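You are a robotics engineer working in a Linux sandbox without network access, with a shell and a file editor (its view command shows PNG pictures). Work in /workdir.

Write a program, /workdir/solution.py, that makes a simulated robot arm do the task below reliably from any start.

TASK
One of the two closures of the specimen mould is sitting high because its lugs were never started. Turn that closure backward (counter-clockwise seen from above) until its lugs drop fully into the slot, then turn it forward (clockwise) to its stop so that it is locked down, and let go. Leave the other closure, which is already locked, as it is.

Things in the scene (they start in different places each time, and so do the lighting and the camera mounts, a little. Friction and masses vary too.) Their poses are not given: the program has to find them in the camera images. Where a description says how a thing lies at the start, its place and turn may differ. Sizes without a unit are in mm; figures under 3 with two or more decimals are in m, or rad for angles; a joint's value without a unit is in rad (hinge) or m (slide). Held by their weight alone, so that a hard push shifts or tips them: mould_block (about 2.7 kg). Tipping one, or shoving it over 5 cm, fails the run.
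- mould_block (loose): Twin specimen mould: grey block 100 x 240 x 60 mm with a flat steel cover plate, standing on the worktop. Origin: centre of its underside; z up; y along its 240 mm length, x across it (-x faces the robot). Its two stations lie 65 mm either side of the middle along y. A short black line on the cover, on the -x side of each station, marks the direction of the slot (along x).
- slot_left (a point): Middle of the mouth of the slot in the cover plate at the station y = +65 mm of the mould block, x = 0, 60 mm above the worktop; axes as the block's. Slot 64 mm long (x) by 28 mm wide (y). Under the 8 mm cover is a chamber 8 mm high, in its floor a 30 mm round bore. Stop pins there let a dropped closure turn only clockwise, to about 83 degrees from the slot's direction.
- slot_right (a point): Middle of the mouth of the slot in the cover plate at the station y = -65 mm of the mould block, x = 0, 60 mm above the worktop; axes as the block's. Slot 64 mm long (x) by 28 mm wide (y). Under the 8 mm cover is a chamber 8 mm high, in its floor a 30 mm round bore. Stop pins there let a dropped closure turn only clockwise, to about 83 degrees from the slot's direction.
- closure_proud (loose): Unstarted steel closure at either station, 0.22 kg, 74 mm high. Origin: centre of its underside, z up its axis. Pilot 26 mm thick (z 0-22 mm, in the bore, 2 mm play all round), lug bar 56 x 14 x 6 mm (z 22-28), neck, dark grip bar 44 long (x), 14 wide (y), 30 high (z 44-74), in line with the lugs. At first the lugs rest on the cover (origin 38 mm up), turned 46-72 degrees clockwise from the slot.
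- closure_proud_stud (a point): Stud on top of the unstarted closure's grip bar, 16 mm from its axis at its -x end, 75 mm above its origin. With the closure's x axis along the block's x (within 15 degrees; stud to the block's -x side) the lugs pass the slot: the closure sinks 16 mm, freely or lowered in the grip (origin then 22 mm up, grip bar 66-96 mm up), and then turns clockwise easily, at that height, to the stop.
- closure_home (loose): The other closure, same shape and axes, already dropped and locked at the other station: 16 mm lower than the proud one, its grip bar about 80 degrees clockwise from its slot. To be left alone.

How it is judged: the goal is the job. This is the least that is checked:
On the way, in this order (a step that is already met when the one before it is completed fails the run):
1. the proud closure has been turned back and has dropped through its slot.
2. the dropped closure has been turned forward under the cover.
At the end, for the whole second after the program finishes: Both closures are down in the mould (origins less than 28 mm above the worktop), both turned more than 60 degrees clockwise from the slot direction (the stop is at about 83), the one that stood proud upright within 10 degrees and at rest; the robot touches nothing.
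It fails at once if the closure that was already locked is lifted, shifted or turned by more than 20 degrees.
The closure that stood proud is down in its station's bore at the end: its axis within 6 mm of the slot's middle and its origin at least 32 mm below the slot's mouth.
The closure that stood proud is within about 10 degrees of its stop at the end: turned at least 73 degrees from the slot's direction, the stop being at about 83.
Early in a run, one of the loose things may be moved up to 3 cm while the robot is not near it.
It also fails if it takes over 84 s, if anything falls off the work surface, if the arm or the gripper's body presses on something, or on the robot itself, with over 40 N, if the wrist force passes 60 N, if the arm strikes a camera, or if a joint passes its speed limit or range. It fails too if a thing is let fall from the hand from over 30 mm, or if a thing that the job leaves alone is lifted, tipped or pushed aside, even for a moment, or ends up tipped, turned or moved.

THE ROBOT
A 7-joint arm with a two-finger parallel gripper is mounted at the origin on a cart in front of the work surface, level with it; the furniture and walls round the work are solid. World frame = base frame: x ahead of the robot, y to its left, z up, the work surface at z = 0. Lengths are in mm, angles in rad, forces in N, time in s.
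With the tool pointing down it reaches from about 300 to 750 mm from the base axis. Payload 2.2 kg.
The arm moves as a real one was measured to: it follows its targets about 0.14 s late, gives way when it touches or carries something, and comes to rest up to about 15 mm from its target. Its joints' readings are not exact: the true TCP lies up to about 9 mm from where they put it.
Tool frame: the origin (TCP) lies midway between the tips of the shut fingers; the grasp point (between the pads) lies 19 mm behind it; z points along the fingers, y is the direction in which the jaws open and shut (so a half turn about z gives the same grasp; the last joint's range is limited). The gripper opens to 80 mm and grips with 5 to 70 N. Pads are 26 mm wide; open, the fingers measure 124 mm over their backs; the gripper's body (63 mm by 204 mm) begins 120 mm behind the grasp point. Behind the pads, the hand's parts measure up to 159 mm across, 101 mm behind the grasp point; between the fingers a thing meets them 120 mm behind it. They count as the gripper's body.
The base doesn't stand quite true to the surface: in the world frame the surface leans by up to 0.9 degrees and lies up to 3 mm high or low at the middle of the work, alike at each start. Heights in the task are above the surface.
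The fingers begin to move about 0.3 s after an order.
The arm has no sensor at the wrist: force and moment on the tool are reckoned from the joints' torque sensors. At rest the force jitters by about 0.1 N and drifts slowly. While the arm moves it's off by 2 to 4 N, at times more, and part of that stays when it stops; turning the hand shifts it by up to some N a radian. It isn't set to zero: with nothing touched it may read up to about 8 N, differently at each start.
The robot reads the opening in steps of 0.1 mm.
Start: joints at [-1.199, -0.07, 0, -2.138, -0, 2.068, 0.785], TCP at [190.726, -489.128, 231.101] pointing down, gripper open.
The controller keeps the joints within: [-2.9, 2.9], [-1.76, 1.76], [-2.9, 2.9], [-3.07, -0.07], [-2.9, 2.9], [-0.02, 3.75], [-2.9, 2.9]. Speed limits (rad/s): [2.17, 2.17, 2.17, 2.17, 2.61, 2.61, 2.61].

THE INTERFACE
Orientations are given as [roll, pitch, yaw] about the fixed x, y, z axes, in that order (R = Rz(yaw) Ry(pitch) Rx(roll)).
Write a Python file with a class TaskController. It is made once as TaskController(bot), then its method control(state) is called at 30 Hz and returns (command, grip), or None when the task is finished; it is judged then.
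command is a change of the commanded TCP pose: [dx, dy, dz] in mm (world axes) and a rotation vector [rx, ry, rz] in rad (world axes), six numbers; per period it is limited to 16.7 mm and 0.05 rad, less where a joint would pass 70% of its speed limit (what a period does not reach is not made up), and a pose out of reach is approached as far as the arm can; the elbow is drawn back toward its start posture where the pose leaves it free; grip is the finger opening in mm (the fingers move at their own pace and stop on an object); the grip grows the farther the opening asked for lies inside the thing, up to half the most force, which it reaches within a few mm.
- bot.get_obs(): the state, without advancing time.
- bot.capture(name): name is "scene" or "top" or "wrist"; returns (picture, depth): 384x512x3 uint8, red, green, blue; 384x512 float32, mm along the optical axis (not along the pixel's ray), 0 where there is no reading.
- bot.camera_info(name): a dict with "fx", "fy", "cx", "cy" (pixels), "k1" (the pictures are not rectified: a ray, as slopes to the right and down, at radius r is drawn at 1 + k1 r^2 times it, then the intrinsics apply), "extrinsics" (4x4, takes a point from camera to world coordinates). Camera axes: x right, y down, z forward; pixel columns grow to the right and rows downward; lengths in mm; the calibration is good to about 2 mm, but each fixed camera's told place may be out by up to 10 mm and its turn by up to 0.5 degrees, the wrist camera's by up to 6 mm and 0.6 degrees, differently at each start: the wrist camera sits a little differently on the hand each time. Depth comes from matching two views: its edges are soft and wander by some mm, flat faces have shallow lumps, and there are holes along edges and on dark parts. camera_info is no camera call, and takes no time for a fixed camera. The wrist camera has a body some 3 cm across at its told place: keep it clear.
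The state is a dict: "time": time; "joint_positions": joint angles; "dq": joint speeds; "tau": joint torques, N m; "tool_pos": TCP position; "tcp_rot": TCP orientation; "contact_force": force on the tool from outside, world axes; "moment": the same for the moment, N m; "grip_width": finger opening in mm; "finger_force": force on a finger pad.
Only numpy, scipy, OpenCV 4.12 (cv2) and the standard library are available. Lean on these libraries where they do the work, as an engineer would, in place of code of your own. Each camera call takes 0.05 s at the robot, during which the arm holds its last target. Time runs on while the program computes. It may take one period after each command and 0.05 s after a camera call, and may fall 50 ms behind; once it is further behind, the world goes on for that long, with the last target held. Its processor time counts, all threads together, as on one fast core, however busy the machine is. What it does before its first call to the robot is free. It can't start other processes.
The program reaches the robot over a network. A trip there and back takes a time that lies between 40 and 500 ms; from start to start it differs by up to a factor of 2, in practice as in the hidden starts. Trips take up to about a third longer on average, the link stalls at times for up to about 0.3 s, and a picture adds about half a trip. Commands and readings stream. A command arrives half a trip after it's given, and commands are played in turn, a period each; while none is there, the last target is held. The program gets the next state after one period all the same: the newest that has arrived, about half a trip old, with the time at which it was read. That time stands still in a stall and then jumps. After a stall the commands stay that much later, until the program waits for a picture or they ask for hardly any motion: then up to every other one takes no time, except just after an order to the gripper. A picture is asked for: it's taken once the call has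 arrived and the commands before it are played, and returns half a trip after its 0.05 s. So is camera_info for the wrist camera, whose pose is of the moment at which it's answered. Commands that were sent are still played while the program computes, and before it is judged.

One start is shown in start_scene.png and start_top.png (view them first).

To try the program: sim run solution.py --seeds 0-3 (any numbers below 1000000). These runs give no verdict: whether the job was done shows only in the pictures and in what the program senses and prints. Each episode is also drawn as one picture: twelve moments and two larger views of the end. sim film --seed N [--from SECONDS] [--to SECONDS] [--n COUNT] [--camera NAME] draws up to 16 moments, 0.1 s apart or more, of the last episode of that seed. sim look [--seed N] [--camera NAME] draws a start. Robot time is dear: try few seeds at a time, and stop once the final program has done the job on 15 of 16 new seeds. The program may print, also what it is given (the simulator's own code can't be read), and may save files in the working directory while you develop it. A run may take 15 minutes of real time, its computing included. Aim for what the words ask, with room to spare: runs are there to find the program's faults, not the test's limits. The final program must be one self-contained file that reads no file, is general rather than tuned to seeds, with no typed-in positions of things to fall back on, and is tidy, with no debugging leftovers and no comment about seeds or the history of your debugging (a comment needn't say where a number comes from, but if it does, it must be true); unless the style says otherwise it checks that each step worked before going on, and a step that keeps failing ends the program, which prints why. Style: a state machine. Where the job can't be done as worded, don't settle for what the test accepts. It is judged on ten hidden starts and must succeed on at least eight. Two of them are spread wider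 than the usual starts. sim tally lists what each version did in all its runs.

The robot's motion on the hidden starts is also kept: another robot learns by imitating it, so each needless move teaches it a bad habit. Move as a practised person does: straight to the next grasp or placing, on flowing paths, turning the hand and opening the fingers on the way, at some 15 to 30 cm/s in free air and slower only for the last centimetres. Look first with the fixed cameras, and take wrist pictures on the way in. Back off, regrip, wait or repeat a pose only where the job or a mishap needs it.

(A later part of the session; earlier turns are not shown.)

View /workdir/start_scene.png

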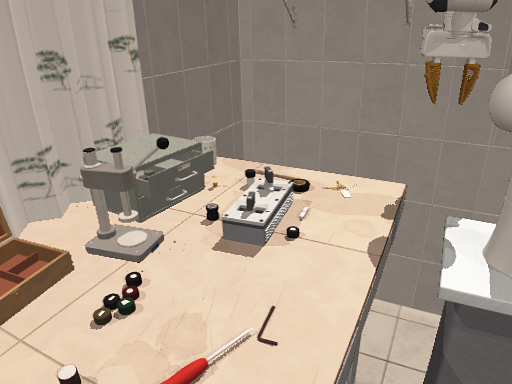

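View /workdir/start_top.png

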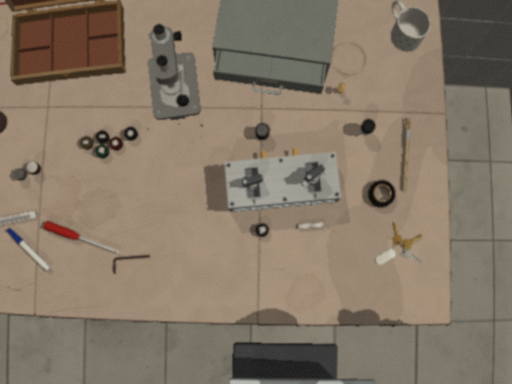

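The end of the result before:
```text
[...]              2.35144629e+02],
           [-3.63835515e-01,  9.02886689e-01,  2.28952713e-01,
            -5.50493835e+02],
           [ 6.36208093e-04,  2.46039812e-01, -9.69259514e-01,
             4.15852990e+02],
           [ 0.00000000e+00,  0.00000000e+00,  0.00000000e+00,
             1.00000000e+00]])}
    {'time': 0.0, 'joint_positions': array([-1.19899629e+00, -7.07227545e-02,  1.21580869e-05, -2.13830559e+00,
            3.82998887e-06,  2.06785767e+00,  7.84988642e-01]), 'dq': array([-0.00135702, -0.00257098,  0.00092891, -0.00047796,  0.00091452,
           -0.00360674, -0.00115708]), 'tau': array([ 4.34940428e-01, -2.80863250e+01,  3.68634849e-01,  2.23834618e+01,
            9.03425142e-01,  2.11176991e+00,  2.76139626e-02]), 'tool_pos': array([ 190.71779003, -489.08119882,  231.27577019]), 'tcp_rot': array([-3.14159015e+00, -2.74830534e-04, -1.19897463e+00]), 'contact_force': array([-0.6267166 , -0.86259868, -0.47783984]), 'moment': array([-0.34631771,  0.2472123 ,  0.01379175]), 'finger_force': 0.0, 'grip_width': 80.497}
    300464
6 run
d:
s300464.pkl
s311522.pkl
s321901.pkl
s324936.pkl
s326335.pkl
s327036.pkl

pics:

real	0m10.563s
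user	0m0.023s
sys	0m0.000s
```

```bash
cd /workdir; cat > v.py <<'E'
import numpy as np,cv2,pickle,glob
def cloud(d,ci):
    v,u=np.mgrid[:384,:512]
    x=(u-ci['cx'])/ci['fx'];y=(v-ci['cy'])/ci['fy']
    a,b=x.copy(),y.copy()
    for i in range(15):
        f=1+ci['k1']*(a*a+b*b);a,b=x/f,y/f
    E=np.array(ci['extrinsics'])
    return np.dstack([a*d,b*d,d])@E[:3,:3].T+E[:3,3]
def col(z,d,lo=-20,hi=130):
    c=cv2.applyColorMap(np.clip((z-lo)/(hi-lo)*255,0,255).astype('u1'),cv2.COLORMAP_TURBO);c[d==0]=0;return c
if __name__=='__main__':
  rows=[];full=[]
  for f in sorted(glob.glob('d/s*.pkl')):
    o=pickle.load(open(f,'rb'));r=[]
    for n in('top','scene'):
        (im,d),ci=o[n];P=cloud(d,ci)
        s=np.s_[110:270,180:400]
        r+=[im[s][...,::-1],col(P[...,2],d)[s]]
    rows.append(np.hstack(r));full.append(o['top'][0][0][...,::-1])
  cv2.imwrite('a.png',cv2.resize(np.vstack(rows),None,fx=2,fy=2,interpolation=cv2.INTER_NEAREST))
  (im,d),ci=o['wrist']
  full+= [im[...,::-1],col(d,d,50,500),im*0]
  cv2.imwrite('b.png',np.vstack([np.hstack(full[i:i+3]) for i in (0,3,6)]))
  from scipy.spatial.transform import Rotation as R
  T=np.eye(4);T[:3,:3]=R.from_euler('xyz',o['st']['tcp_rot']).as_matrix();T[:3,3]=o['st']['tool_pos']
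  print((np.linalg.inv(T)@ci['extrinsics']).round(4))
E
python3 v.py
```

View /workdir/a.png

View /workdir/b.png

```text
[[ 6.000000e-04 -9.692000e-01 -2.463000e-01  7.340510e+01]
 [ 1.000000e+00  4.000000e-04  8.000000e-04 -1.907120e+01]
 [-6.000000e-04 -2.463000e-01  9.692000e-01 -1.845563e+02]
 [ 0.000000e+00  0.000000e+00  0.000000e+00  1.000000e+00]]
```

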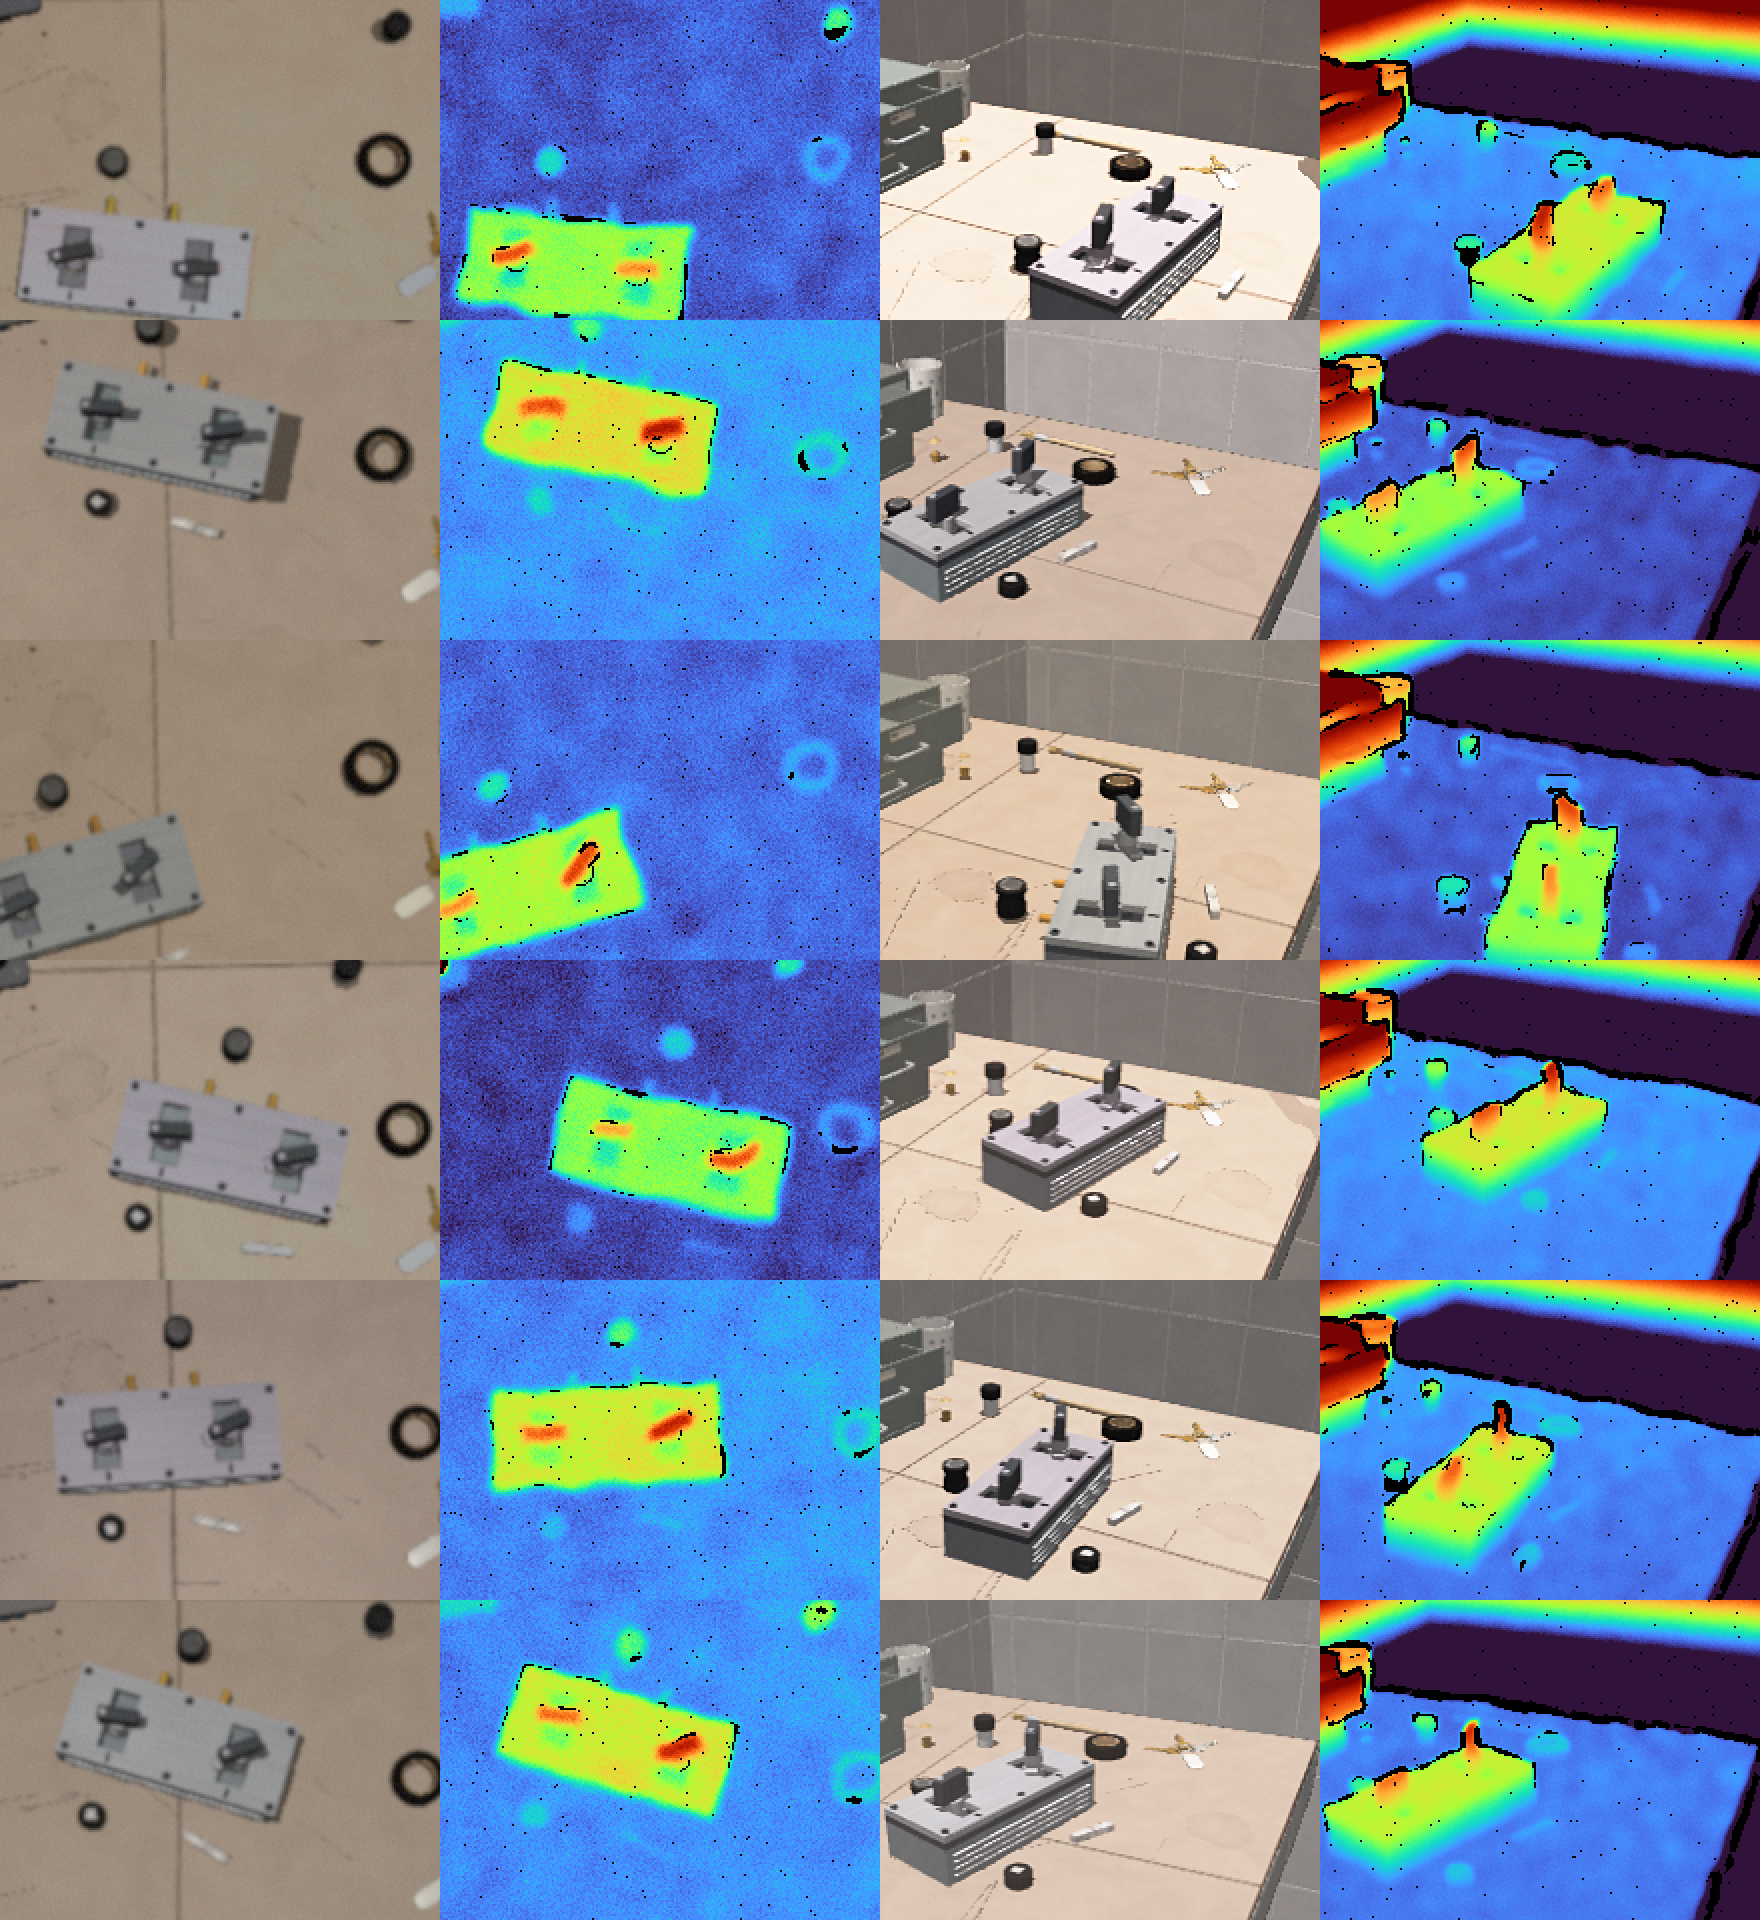

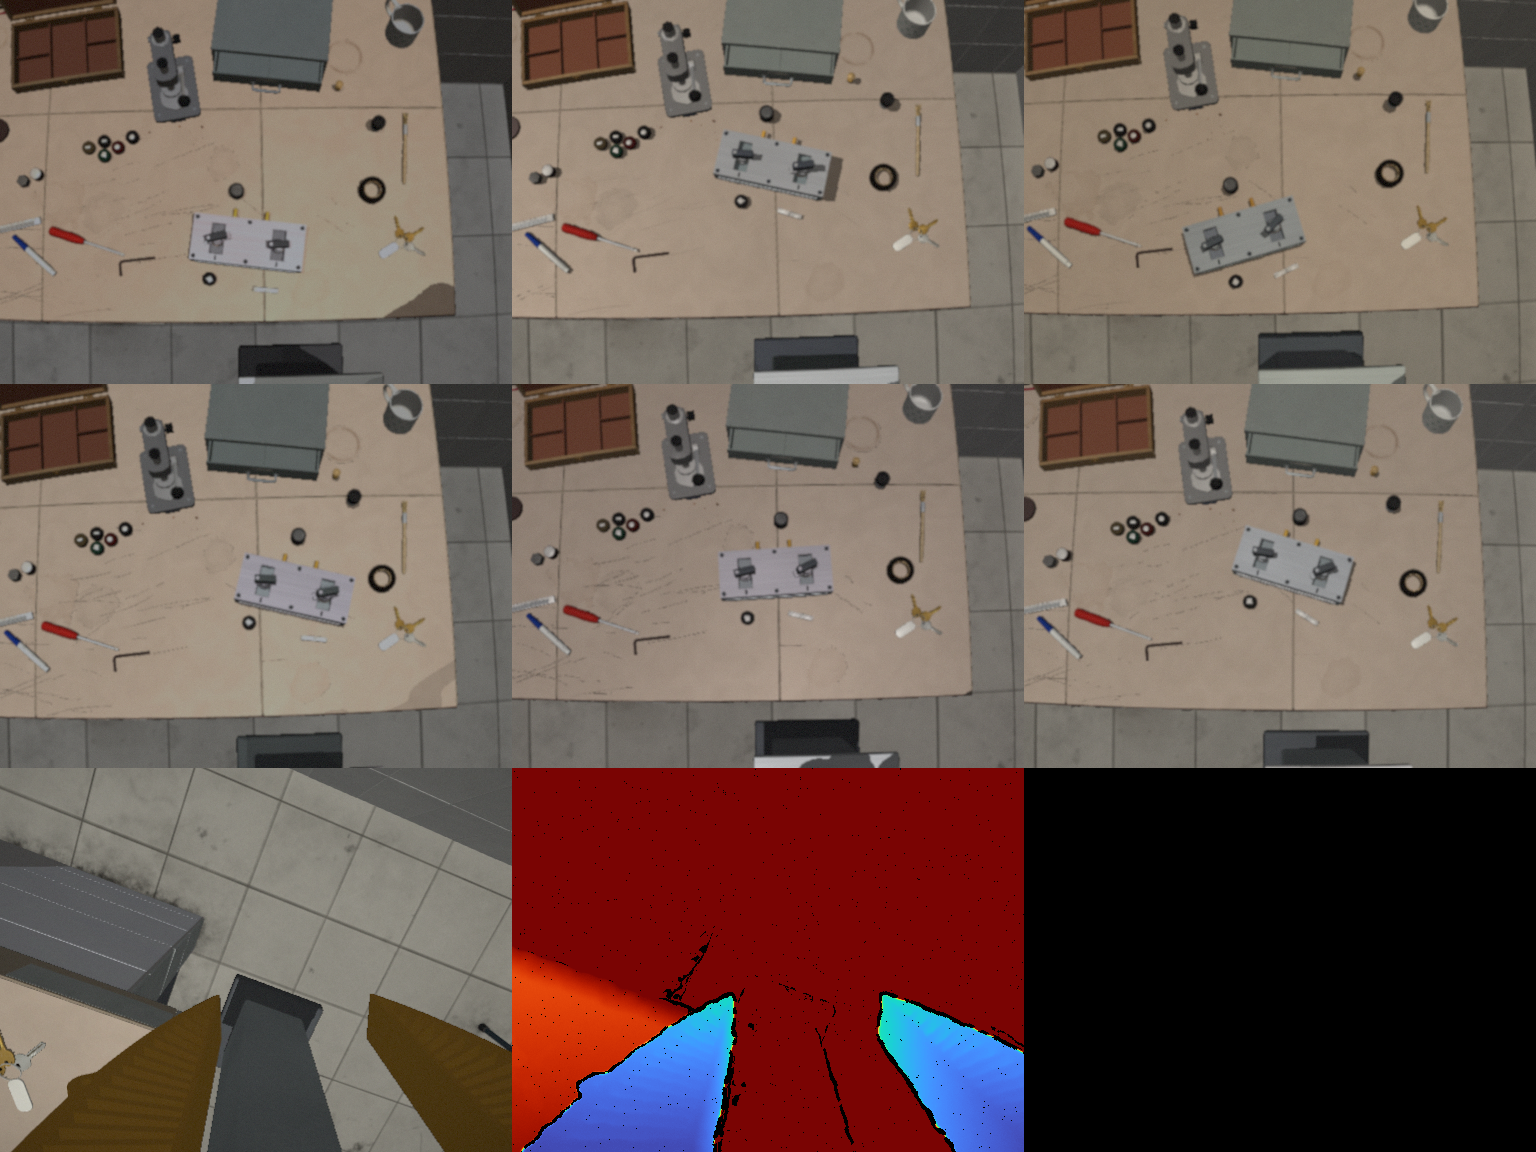

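```bash
cd /workdir; cat > exp.py <<'E'
import numpy as np, pickle, cv2
from scipy.spatial.transform import Rotation as R
from scipy import ndimage as ni
def cloud(d,ci):
    v,u=np.mgrid[:384,:512]
    x=(u-ci['cx'])/ci['fx'];y=(v-ci['cy'])/ci['fy']
    a,b=x.copy(),y.copy()
    for i in range(5):
        f=1+ci['k1']*(a*a+b*b);a,b=x/f,y/f
    E=np.array(ci['extrinsics'])
    return np.dstack([a*d,b*d,d])@E[:3,:3].T+E[:3,3]
def find(d,ci):
    P=cloud(d,ci);r=np.hypot(P[...,0],P[...,1]);ok=(d>0)&(r>250)&(r<850)
    t=P[ok&(abs(P[...,2])<25)];z0=np.median(t[:,2]);h=P[...,2]-z0
    L,n=ni.label(ok&(h>40)&(h<130));k=np.argmax(np.bincount(L.ravel())[1:])+1
    m=L==k;c,(w,l),a=cv2.minAreaRect(P[m][:,:2].astype('f4'))
    if w>l:a+=90
    a=np.radians((a+90)%180-90);out=[]
    for s in(1,-1):
        p=np.array(c)+s*65*np.array([-np.sin(a),np.cos(a)])
        mm=m&(np.linalg.norm(P[...,:2]-p,axis=2)<32)&(h>80)
        e=np.linalg.eigh(np.cov(P[mm][:,:2].T))[1][:,1]
        out.append((np.percentile(h[mm],80),p,(np.arctan2(e[1],e[0])-a+2.6)%np.pi-2.6+a))
    print(c,w,l,np.degrees(a),z0,out)
    return max(out,key=lambda o:o[0])
class TaskController:
    def __init__(s,bot):
        s.bot=bot;s.g=s.run();s.log=[]
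    def control(s,st):
        s.st=st
        c=next(s.g,None)
        s.log.append((st,s.c.copy()))
        return c
    def move(s,t,T):
        a=s.c.copy();n=int(T*30)
        for i in range(1,n+1):
            u=i/n;u=u**3*(10-15*u+6*u*u);c=a+(t-a)*u;d=c-s.c;s.c=c
            yield [*d[:3],0,0,d[3]],s.w
    def run(s):
        b=s.bot;s.w=80;s.c=np.r_[s.st['tool_pos'],s.st['tcp_rot'][2]]
        ci=b.camera_info('top');im,d=b.capture('top');o={'top':((im,d),ci),'w':[]}
        h,p,a=find(d,ci)
        def cap():
            x=b.capture('wrist');st=b.get_obs();o['w'].append((x,b.camera_info('wrist'),st))
        yield from s.move(np.r_[p,165,a],2.8)
        yield from s.move(s.c.copy(),1.5);cap()
        s.w=40
        yield from s.move(np.r_[p,140,a],.6)
        yield from s.move(s.c.copy(),1.2);cap()
        for dd in([3,0,0,0],[3,0,0,0],[-3,3,0,0],[-3,-3,3,0],[0,-3,3,0]):
            yield from s.move(s.c+dd,.2);yield from s.move(s.c.copy(),.6)
        yield from s.move(s.c+[0,0,0,1],1.2);yield from s.move(s.c.copy(),1);cap()
        yield from s.move(s.c+[0,0,0,-1.4],1.5);yield from s.move(s.c.copy(),1.2);cap()
        o['log']=s.log
        pickle.dump(o,open(f"/workdir/d/e{int(ci['extrinsics'][0][3]*1000)}.pkl",'wb'))
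E
sim run exp.py --seeds 0-2
cat > v2.py <<'E'
from v import *
rows=[]
for f in sorted(glob.glob('d/e*.pkl')):
    o=pickle.load(open(f,'rb'));r=[]
    for (im,d),ci,st in o['w'][:2]:
        r+=[im[...,::-1],col(cloud(d,ci)[...,2],d,30,130)]
    rows.append(np.hstack(r))
cv2.imwrite('a.png',np.vstack(rows))
E
python3 v2.py; python3 -c "import matplotlib"
```

View /workdir/a.png

```text
seed 0: ran (21.85 s)
  peaks (forces smoothed over 0.04 s; joint_speed as a share of its limit): {'wrist_N': 0.95, 'joint_speed': 0.57}
  printed:
    (585.8924560546875, 103.17927551269531) 240.5732879638672 106.55664825439453 -17.666419982910156 6.796259431653766 [(np.float64(89.71281297688627), array([605.61830968, 165.1138434 ]), np.float64(-1.6908844382552926)), (np.float64(107.34610298483301), array([566.16660243,  41.24470763]), np.float64(-1.2940649426575708))]
seed 1: ran (23.33 s)
  peaks (forces smoothed over 0.04 s; joint_speed as a share of its limit): {'wrist_N': 1.02, 'joint_speed': 0.57}
  printed:
    (432.8147888183594, 196.884521484375) 106.6019515991211 245.48483276367188 15.300275802612305 -0.8905022511991092 [(np.float64(89.95284108595195), array([415.66273877, 259.58067112]), np.float64(-1.0947854211517194)), (np.float64(104.68097957041093), array([449.96683886, 134.18837185]), np.float64(-0.6945900798289271))]
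seed 2: ran (21.82 s)
  peaks (forces smoothed over 0.04 s; joint_speed as a share of its limit): {'wrist_N': 0.97, 'joint_speed': 0.56}
  printed:
    (606.5926513671875, 107.98745727539062) 246.30760192871094 108.81298065185547 -14.61510467529297 9.526969423740411 [(np.float64(91.6295678385327), array([622.99374147, 170.88423178]), np.float64(-1.623288009645043)), (np.float64(107.70205677553008), array([590.19156127,  45.09068277]), np.float64(-1.350005578746511))]
seed 0 drawn, picture: /workdir/pics/film_9_0.png
seed 1 drawn, picture: /workdir/pics/film_9_1.png
seed 2 drawn, picture: /workdir/pics/film_9_2.png
3 run
Traceback (most recent call last):
  File "<string>", line 1, in <module>
    import matplotlib
ModuleNotFoundError: No module named 'matplotlib'
```

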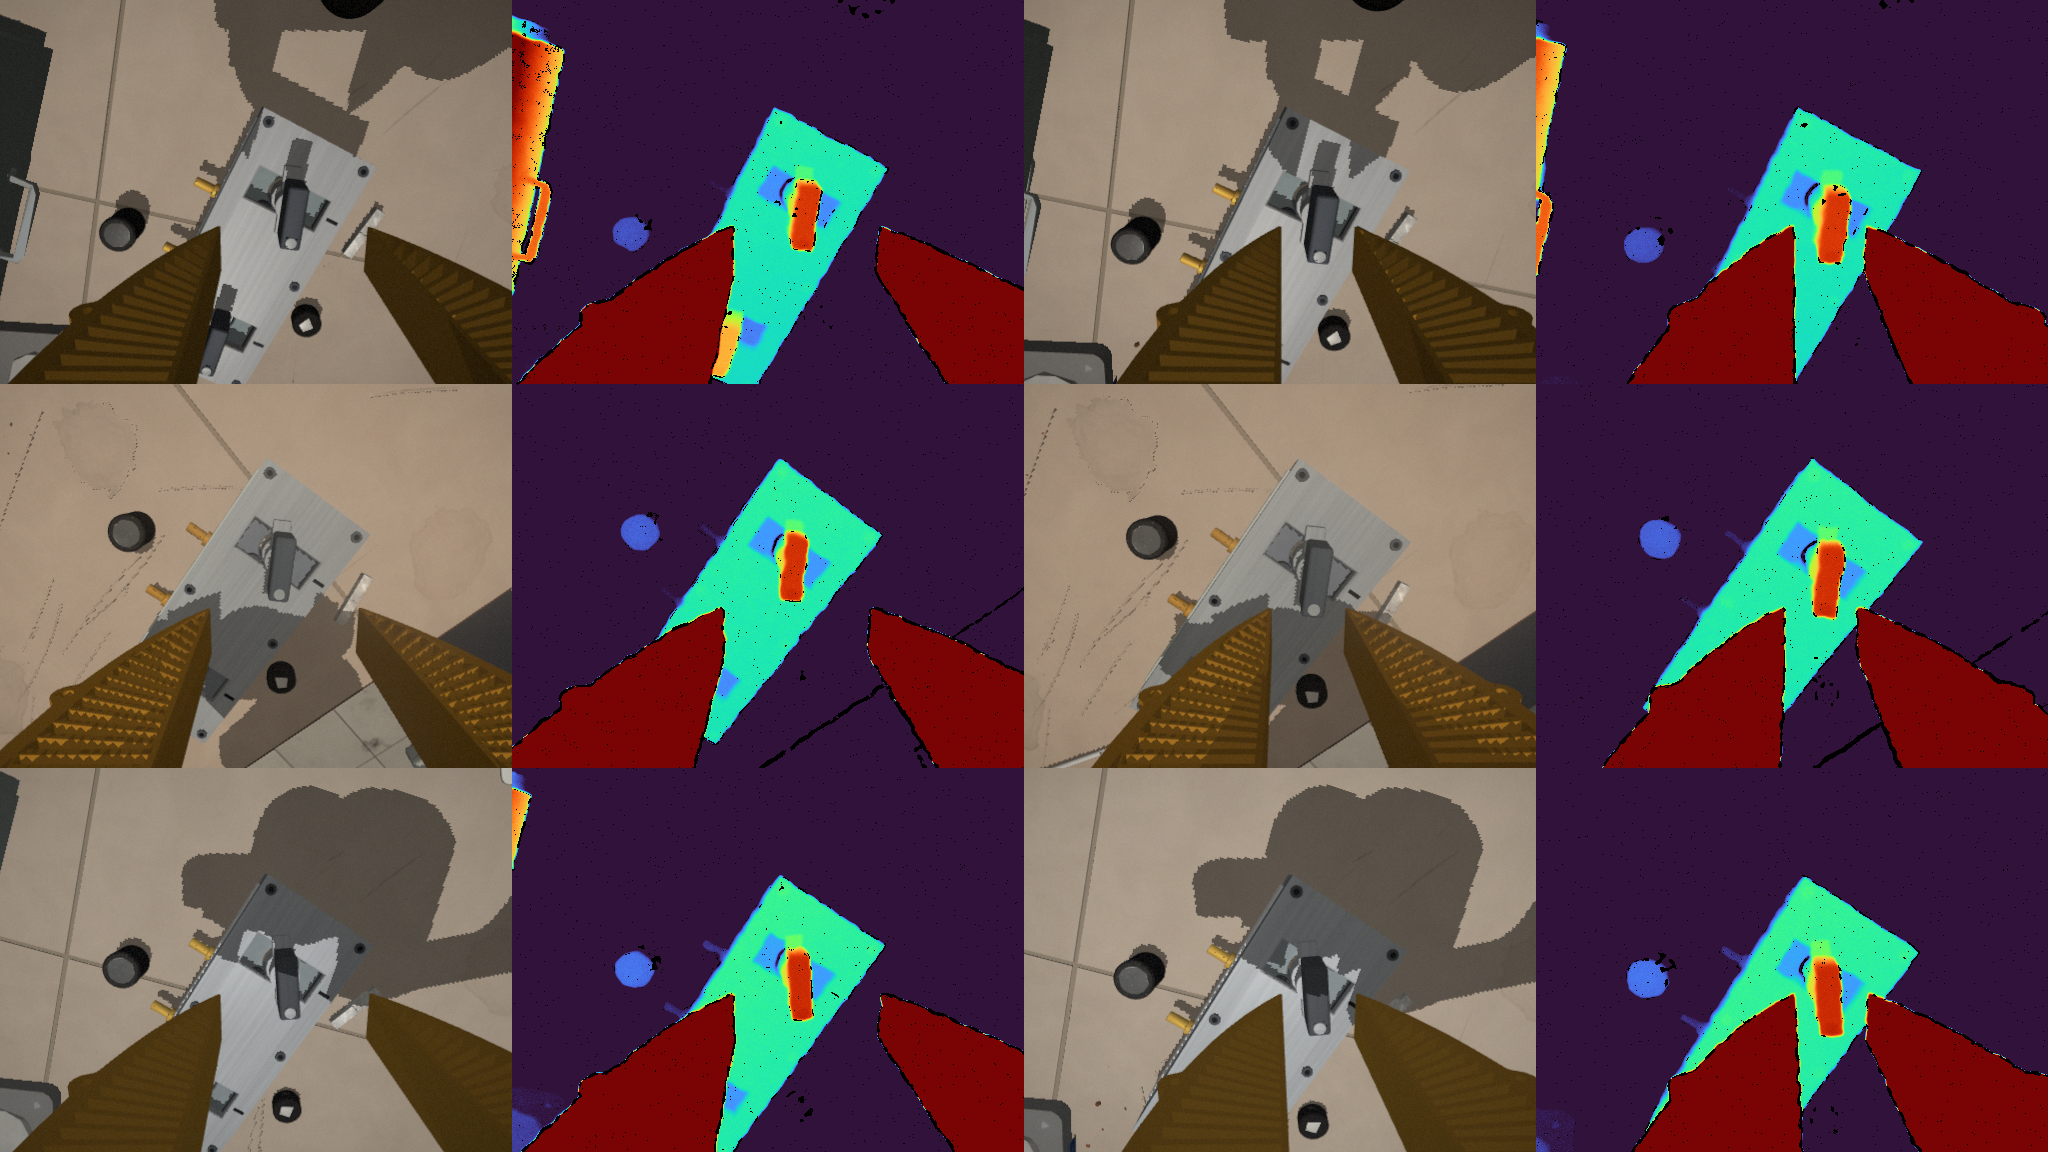

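```bash
cd /workdir; cat > v3.py <<'E'
from v import *
from scipy.spatial.transform import Rotation as R
np.set_printoptions(precision=1,suppress=True,linewidth=200)
fs=sorted(glob.glob('d/e*.pkl'))
for f in fs[:2]:
    o=pickle.load(open(f,'rb'))
    for st,c in o['log'][::8]:
        e=(R.from_euler('xyz',st['tcp_rot'])*R.from_euler('xyz',[np.pi,0,c[3]]).inv()).as_rotvec()
        print('%.2f'%st['time'],c*[1,1,1,57.3],st['tool_pos']-c[:3],np.degrees(e),st['contact_force'],'%.2f'%st['moment'][2])
ims=[]
for f in sorted(glob.glob('d/s*.pkl')):
    o=pickle.load(open(f,'rb'));(im,d),ci=o['wrist']
    P=(cloud(d,ci)-o['st']['tool_pos'])@R.from_euler('xyz',o['st']['tcp_rot']).as_matrix()
    m=(d>0)&(P[...,2]<15);p=P[m];c=im[m][:,::-1]
    a=np.full((500,900,3),255,'u1')
    for (u,v) in(((p[:,1]+75)*4,(p[:,2]+105)*4),((p[:,0]+30)*4+620,(p[:,2]+105)*4)):
        a[np.clip(v,0,499).astype(int),np.clip(u,0,899).astype(int)]=c
    ims.append(a)
cv2.imwrite('a.png',np.vstack([np.hstack(ims[i:i+2]) for i in (0,2,4)]))
E
python3 v3.py
```

View /workdir/a.png

```text
0.00 [ 190.7 -489.1  231.3  -68.7] [-0. -0.  0.] [-0. -0.  0.] [-0.1  0.3 -1.7] -0.03
0.72 [ 194.9 -483.5  230.6  -68.8] [-4.2 -5.6  0.7] [-0.  -0.   0.1] [-0.   0.2 -1.9] -0.02
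0.97 [ 214.6 -457.2  227.3  -69.2] [-23.9 -31.9   4. ] [-0.  -0.   0.5] [-0.1  0.1 -1.8] -0.01
1.24 [ 254.6 -403.6  220.7  -70.1] [-62.8 -84.4  10. ] [0.1 0.  1.5] [-0.2  1.1 -0.2] -0.10
1.51 [ 312.6 -326.1  211.1  -71.3] [-105.7 -146.7   12.7] [0.8 0.4 3. ] [-1.1 -2.1 -2.6] 0.08
1.78 [ 381.5 -233.9  199.6  -72.8] [-134.4 -192.8   17.4] [1.  0.9 3.9] [-1.5 -1.  -2.6] -0.00
1.99 [ 451.7 -140.1  188.   -74.4] [-160.  -229.6   23.8] [1.  0.8 4.7] [-0.5 -0.  -1.7] 0.00
2.32 [513.3 -57.8 177.8 -75.7] [-145.7 -205.9   22.5] [0.6 0.8 4.4] [ 0.7 -0.4 -1.1] 0.07
2.58 [558.2   2.3 170.3 -76.7] [-134.7 -178.    23.1] [-0.7  0.5  3.9] [-0.9 -1.5 -2.4] 0.08
2.79 [582.9  35.3 166.2 -77.2] [-115.4 -137.    20.4] [-0.9 -0.2  3. ] [-0.6 -1.  -0.5] 0.12
3.09 [590.   44.9 165.  -77.4] [-63.8 -66.5  12.6] [-0.7 -0.4  1.8] [-0.5 -0.7 -1.8] 0.09
3.38 [590.2  45.1 165.  -77.4] [-23.2 -17.5   2.7] [ 0.3 -0.7  1.1] [ 1.1 -1.2 -1.7] 0.14
3.65 [590.2  45.1 165.  -77.4] [-6.7  1.  -2.2] [ 0.9 -0.4  0.7] [-0.2 -0.8 -1.8] 0.07
3.92 [590.2  45.1 165.  -77.4] [-3.3  0.5 -2.6] [ 0.6 -0.4  0.6] [-0.7 -0.5 -0.1] 0.03
4.19 [590.2  45.1 165.  -77.4] [-2.5 -1.3 -3.3] [ 0.1 -0.4  0.6] [-0.3 -1.2  0. ] 0.09
4.46 [590.2  45.1 165.  -77.4] [-2.  -2.6 -4. ] [-0.3 -0.4  0.5] [2.2 0.6 0.5] -0.02
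4.72 [590.2  45.1 165.  -77.4] [-1.5 -3.8 -4.4] [-0.6 -0.4  0.5] [ 1.8 -0.   0. ] 0.01
6.14 [590.2  45.1 155.1 -77.4] [-0.8 -3.7  4.7] [-0.7 -0.3  0. ] [-0.2 -0.3  0.4] 0.02
6.43 [590.2  45.1 140.3 -77.4] [-0.8 -3.7 19.5] [-0.7 -0.3  0. ] [-0.2 -0.3  0.5] 0.02
6.70 [590.2  45.1 140.  -77.4] [-1.3 -4.1 18. ] [-0.8 -0.1 -0.1] [ 0.2 -1.3 -1.2] 0.10
6.96 [590.2  45.1 140.  -77.4] [-0.5 -3.5  4.1] [-0.7  0.2 -0. ] [-1.  -0.2 -1.3] 0.00
7.22 [590.2  45.1 140.  -77.4] [-0.2 -3.6 -1.6] [-0.7  0.4 -0.2] [-1.4 -0.4 -0.9] 0.02
7.39 [590.2  45.1 140.  -77.4] [-0.1 -3.3 -1.9] [-0.8  0.4 -0.3] [-1.4  0.2 -1.3] -0.03
8.82 [590.8  45.1 140.  -77.4] [-0.7 -3.3 -2.8] [-0.8  0.4 -0.5] [-1.1 -1.1 -1.9] 0.08
9.15 [593.2  45.1 140.  -77.4] [-3.  -3.3 -2.8] [-0.8  0.4 -0.5] [-1.1 -1.1 -1.9] 0.07
9.43 [593.2  45.1 140.  -77.4] [-3.  -3.3 -2.8] [-0.8  0.4 -0.5] [-1.2 -1.2 -1.8] 0.08
9.62 [593.8  45.1 140.  -77.4] [-3.4 -3.6 -2.9] [-0.8  0.4 -0.5] [-1.8 -1.5 -1.3] 0.09
9.94 [596.2  45.1 140.  -77.4] [-5.8 -3.6 -3. ] [-0.8  0.4 -0.5] [-1.8 -1.4 -1.6] 0.08
10.14 [596.2  45.1 140.  -77.4] [-5.8 -3.5 -3.1] [-0.8  0.4 -0.5] [-1.5 -1.5 -1.8] 0.10
10.42 [595.6  45.7 140.  -77.4] [-4.8 -4.4 -3. ] [-0.9  0.4 -0.5] [-1.1 -1.7 -1.9] 0.12
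10.74 [593.2  48.1 140.  -77.4] [-2.1 -6.9 -2.8] [-0.9  0.3 -0.5] [-1.1 -1.8 -2.4] 0.13
11.03 [593.2  48.1 140.  -77.4] [-2.1 -6.8 -2.9] [-0.9  0.3 -0.5] [-1.1 -2.5 -2.4] 0.17
11.27 [592.6  47.5 140.6 -77.4] [-1.7 -3.6 -3.5] [-0.8  0.3 -0.4] [-0.4 -0.9 -1.1] 0.06
11.53 [590.2  45.1 143.  -77.4] [ 0.6 -0.3 -6. ] [-0.8  0.3 -0.3] [-0.7 -2.2 -1.3] 0.17
11.81 [590.2  45.1 143.  -77.4] [ 0.6 -0.7 -6. ] [-0.8  0.4 -0.4] [-0.  -1.9 -1.2] 0.14
12.09 [590.2  44.5 143.6 -77.4] [ 0.7 -2.3 -6.7] [-0.8  0.4 -0.5] [ 0.6 -1.8 -2.2] 0.13
12.28 [590.2  42.1 146.  -77.4] [ 0.7 -0.7 -9.1] [-0.8  0.4 -0.5] [ 0.6 -1.  -2.4] 0.08
12.59 [590.2  42.1 146.  -77.4] [ 0.7 -0.2 -9.1] [-0.8  0.4 -0.5] [ 0.7 -1.4 -2.5] 0.11
12.84 [590.2  42.1 146.  -77.3] [ 0.8 -2.3 -9.2] [-0.8  0.4 -0.6] [-1.5 -1.4 -1.1] 0.09
13.15 [590.2  42.1 146.  -69.6] [ 0.9 -3.5 -9.1] [-0.8  0.3 -8.2] [-0.6 -1.3 -1.8] 0.09
13.43 [590.2  42.1 146.  -48.7] [ 0.9 -3.2 -9.1] [ -0.9   0.2 -29.1] [-0.9 -1.5 -1.7] 0.10
13.68 [590.2  42.1 146.  -27.8] [ 0.9 -3.2 -9.1] [ -0.9   0.  -47.3] [ 1.8  0.4 -2.6] -0.02
13.95 [590.2  42.1 146.  -20.1] [ 0.9 -3.  -9.1] [ -0.9   0.1 -40.4] [-0.1  0.4 -1.7] -0.05
14.22 [590.2  42.1 146.  -20.1] [ 0.7 -0.1 -9. ] [ -0.7   0.3 -18.3] [-0.1  1.3 -2.7] -0.06
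14.43 [590.2  42.1 146.  -20.1] [ 0.7  0.1 -8.9] [-0.5  0.4 -6.1] [-0.7  1.  -2.7] -0.06
14.74 [590.2  42.1 146.  -20.1] [ 0.7  0.1 -8.9] [-0.5  0.4 -1.3] [ 1.1  1.4 -2.8] 0.04
15.01 [590.2  42.1 146.  -20.1] [ 0.7  0.1 -8.9] [-0.5  0.4 -1. ] [ 0.3  1.6 -2.6] -0.04
16.57 [590.2  42.1 146.  -23.4] [ 0.8 -0.4 -8.9] [-0.5  0.4  2.4] [-0.3  2.3 -2.1] -0.09
16.74 [590.2  42.1 146.  -39.6] [ 0.8 -0.4 -8.9] [-0.4  0.5 18.6] [-0.3  2.2 -2.2] -0.10
17.12 [590.2  42.1 146.  -65.2] [ 0.9 -2.3 -9. ] [-0.3  0.6 43.5] [ 0.1  2.4 -2.2] -0.08
17.38 [590.2  42.1 146.  -88.3] [ 1.  -4.3 -9. ] [-0.3  0.6 59.9] [-0.2  0.7 -2.5] -0.01
17.64 [590.2  42.1 146.  -99.4] [ 0.9 -3.6 -9.2] [-0.4  0.7 51.5] [-0.3  0.8 -3.1] -0.05
17.80 [ 590.2   42.1  146.  -100.3] [ 0.8 -3.3 -9.2] [-0.5  0.6 39.1] [-1.1 -0.5 -1.4] 0.01
18.17 [ 590.2   42.1  146.  -100.3] [ 0.9 -3.5 -9.1] [-0.7  0.5 12.1] [ 1.2 -0.2 -0.9] -0.02
18.43 [ 590.2   42.1  146.  -100.3] [ 0.9 -3.7 -9.1] [-0.7  0.4  5.5] [-1.6 -0.5 -1.5] 0.05
18.65 [ 590.2   42.1  146.  -100.3] [ 0.9 -3.7 -9.1] [-0.7  0.4  4.7] [-1.3 -0.7 -2.2] 0.06
18.97 [ 590.2   42.1  146.  -100.3] [ 0.9 -3.7 -9. ] [-0.7  0.4  4.6] [-1.2 -0.  -2.1] 0.03
0.00 [ 190.7 -489.1  231.3  -68.7] [-0. -0.  0.] [-0. -0. -0.] [-0.4 -2.4 -0.4] -0.05
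0.85 [ 193.4 -482.6  230.6  -68.4] [-2.7 -6.5  0.7] [-0.  -0.  -0.3] [-0.6 -2.3 -0.4] -0.06
1.08 [ 206.2 -451.8  227.3  -67. ] [-15.5 -37.3   4. ] [-0.  -0.  -1.7] [-0.6 -2.3 -0.4] -0.07
1.40 [ 232.2 -389.4  220.7  -64.1] [-41.5 -99.7  10.6] [-0.  -0.  -4.6] [-0.6 -2.5 -0.1] -0.06
1.55 [ 269.8 -298.9  211.1  -59.9] [ -78.9 -189.8   19.9] [ 0.   0.  -8.8] [-0.1 -2.1  0.1] -0.02
1.87 [ 314.6 -191.4  199.6  -54.9] [-114.8 -282.6   24.1] [  0.8   0.5 -12.3] [-0.  -2.8 -0.4] 0.01
2.19 [360.1 -81.9 188.  -49.8] [-129.  -330.1   29. ] [  1.2   1.1 -13.9] [ 1.5 -2.2 -1.5] 0.12
2.30 [400.   14.2 177.8 -45.4] [-153.3 -393.2   36.8] [  1.2   1.2 -16.8] [-0.4 -2.1 -0.3] -0.05
2.69 [429.2  84.3 170.3 -42.1] [-117.6 -309.    31.1] [  1.2   1.4 -13.2] [ 2.  -0.3  0.2] 0.16
2.99 [445.2 122.8 166.2 -40.3] [ -86.8 -220.7   23. ] [ 0.3  1.  -9.4] [ 2.8 -0.7 -1.7] 0.14
3.16 [449.9 133.9 165.  -39.8] [ -72.  -170.9   19.4] [-0.9  0.2 -7.1] [ 2.7 -1.6 -0.8] 0.13
3.53 [450.  134.2 165.  -39.8] [-34.  -62.1   9.5] [-1.  -0.9 -2.3] [ 2.7  1.7 -2.2] 0.25
3.75 [450.  134.2 165.  -39.8] [-17.  -25.4   4.3] [-0.4 -0.5 -0.6] [ 2.3  1.9 -1.8] 0.20
4.06 [450.  134.2 165.  -39.8] [-6.7 -3.2 -0.8] [0.1 0.1 0.4] [ 1.2  1.4 -1.7] 0.12
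4.31 [450.  134.2 165.  -39.8] [-5.6 -2.6 -0.8] [0.3 0.2 0.4] [ 1.6  1.5 -1.8] 0.18
4.56 [450.  134.2 165.  -39.8] [-5.6 -2.5 -0.1] [0.3 0.2 0.4] [ 0.9  1.  -2.7] 0.12
4.83 [450.  134.2 165.  -39.8] [-5.8 -2.2 -0.1] [0.4 0.2 0.5] [ 0.9  1.2 -1.5] 0.12
6.63 [450.  134.2 155.1 -39.8] [-6.  -1.6  9.3] [0.5 0.3 0.5] [0.5 0.7 0.3] 0.07
6.85 [450.  134.2 140.3 -39.8] [-6.  -1.6 24.1] [0.5 0.3 0.5] [0.6 0.8 0.4] 0.08
7.27 [450.  134.2 140.  -39.8] [-5.3 -1.7 23.9] [0.5 0.3 0.5] [0.1 0.1 0.4] 0.03
7.55 [450.  134.2 140.  -39.8] [-1.4 -0.1 11.6] [0.6 0.2 0.5] [ 1.7  0.7 -0.4] 0.14
7.78 [450.  134.2 140.  -39.8] [-1.2  0.3  0.6] [0.7 0.6 0.5] [3.3 1.  1.2] 0.26
8.07 [450.  134.2 140.  -39.8] [-1.1  0.6  0.1] [0.7 0.6 0.5] [3.  0.5 1.3] 0.23
9.78 [450.6 134.2 140.  -39.8] [-1.5  0.7  0.9] [0.7 0.6 0.5] [1.9 0.6 1.3] 0.15
10.04 [453.  134.2 140.  -39.8] [-3.9  0.7  0.9] [0.7 0.6 0.5] [1.9 0.4 1.2] 0.15
10.27 [453.  134.2 140.  -39.8] [-3.9  0.7  0.9] [0.7 0.6 0.5] [1.9 0.5 1.2] 0.15
10.57 [453.6 134.2 140.  -39.8] [-4.  -0.1  1. ] [0.7 0.5 0.5] [2.2 1.7 0.7] 0.23
10.79 [456.  134.2 140.  -39.8] [-6.2 -0.4  1. ] [0.7 0.5 0.5] [2.9 1.1 0.4] 0.24
11.07 [456.  134.2 140.  -39.8] [-6.3 -0.2  0.9] [0.7 0.5 0.5] [3.4 1.5 0. ] 0.31
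11.36 [455.3 134.8 140.  -39.8] [-5.  -1.3  0.5] [0.7 0.4 0.5] [ 3.4  0.7 -0.7] 0.27
11.62 [453.  137.2 140.  -39.8] [-2.4 -4.  -0.3] [0.7 0.5 0.5] [ 3.4  0.5 -0.3] 0.26
11.88 [453.  137.2 140.  -39.8] [-2.4 -3.9 -0.2] [0.7 0.5 0.5] [ 3.3 -0.  -0.7] 0.23
12.16 [452.3 136.6 140.6 -39.8] [-2.  -2.3 -0.8] [0.7 0.5 0.5] [ 3.7 -0.6 -0.9] 0.22
12.39 [450.  134.2 143.  -39.8] [-0.6  3.1 -3.2] [0.7 0.5 0.5] [ 1.9 -0.2 -0.1] 0.11
12.68 [450.  134.2 143.  -39.8] [-0.5  2.8 -3.1] [0.7 0.5 0.5] [1.4 1.1 1.6] 0.15
12.93 [450.  133.6 143.6 -39.8] [-0.4  3.2 -3.7] [0.7 0.5 0.5] [1.1 1.1 0.9] 0.13
13.23 [450.  131.2 146.  -39.8] [ 0.1  3.9 -6.1] [0.7 0.5 0.3] [1.  0.4 0.7] 0.09
13.47 [450.  131.2 146.  -39.8] [ 0.1  4.1 -6. ] [0.7 0.5 0.4] [1.7 0.8 1.1] 0.15
13.76 [450.  131.2 146.  -39.7] [ 0.3  3.4 -6. ] [0.7 0.5 0.2] [ 2.1  2.  -0.4] 0.23
13.99 [450.  131.2 146.  -32.1] [ 0.9  1.2 -6. ] [ 0.7  0.5 -7.6] [ 1.9  1.8 -1.5] 0.20
14.29 [450.  131.2 146.  -11.2] [ 0.9  1.5 -6. ] [  0.6   0.6 -28.5] [ 1.7  2.2 -1.1] 0.22
14.48 [450.  131.2 146.    9.8] [ 0.9  1.5 -6. ] [  0.5   0.7 -49.4] [ 1.3  1.9 -1.5] 0.17
14.81 [450.  131.2 146.   17.4] [ 0.7  2.  -6. ] [  0.3   0.6 -51.1] [ 2.4  1.8 -0.8] 0.23
15.07 [450.  131.2 146.   17.5] [ 0.8  1.5 -5.9] [  0.4   0.6 -33.1] [ 3.1  2.4 -0.6] 0.30
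15.32 [450.  131.2 146.   17.5] [ 0.9  1.3 -5.9] [  0.6   0.5 -13.1] [ 2.5  4.6 -1.2] 0.43
15.59 [450.  131.2 146.   17.5] [ 0.8  1.6 -5.9] [ 0.5  0.4 -3.2] [ 0.8  5.6 -1.8] 0.48
15.91 [450.  131.2 146.   17.5] [ 0.8  1.7 -5.9] [ 0.5  0.4 -1.6] [-0.4  7.1 -1.8] 0.60
17.72 [450.  131.2 146.   14.1] [ 0.8  1.7 -5.9] [0.5 0.4 1.9] [-0.9  6.6 -1. ] 0.55
17.84 [450.  131.2 146.   -2.1] [ 0.8  1.7 -5.9] [ 0.5  0.3 18.1] [-0.9  6.7 -1. ] 0.55
18.23 [450.  131.2 146.  -27.6] [ 0.8  1.7 -5.9] [ 0.6  0.2 43.6] [-1.   6.5 -0.9] 0.54
18.52 [450.  131.2 146.  -50.8] [ 0.8  1.7 -5.9] [ 0.6  0.1 62.5] [ 1.4  6.7 -0.4] 0.59
18.74 [450.  131.2 146.  -61.8] [ 0.7  2.  -5.9] [ 0.6  0.1 63.1] [ 3.2  3.6 -1.8] 0.38
19.02 [450.  131.2 146.  -62.7] [ 0.3  3.4 -5.9] [ 0.5  0.2 45. ] [ 1.7  2.5 -1. ] 0.25
19.29 [450.  131.2 146.  -62.7] [ 0.4  3.1 -5.9] [ 0.3  0.3 22.2] [ 3.6  1.3 -1.8] 0.30
19.57 [450.  131.2 146.  -62.7] [ 0.5  2.5 -6. ] [0.2 0.3 7.8] [ 1.3 -0.6 -0.8] 0.08
19.81 [450.  131.2 146.  -62.7] [ 0.6  2.2 -6. ] [0.2 0.3 4.8] [-0.3 -1.8 -1.2] -0.07
20.07 [450.  131.2 146.  -62.7] [ 0.6  2.2 -6. ] [0.2 0.3 4.4] [-0.  -2.3 -1.5] -0.05
```

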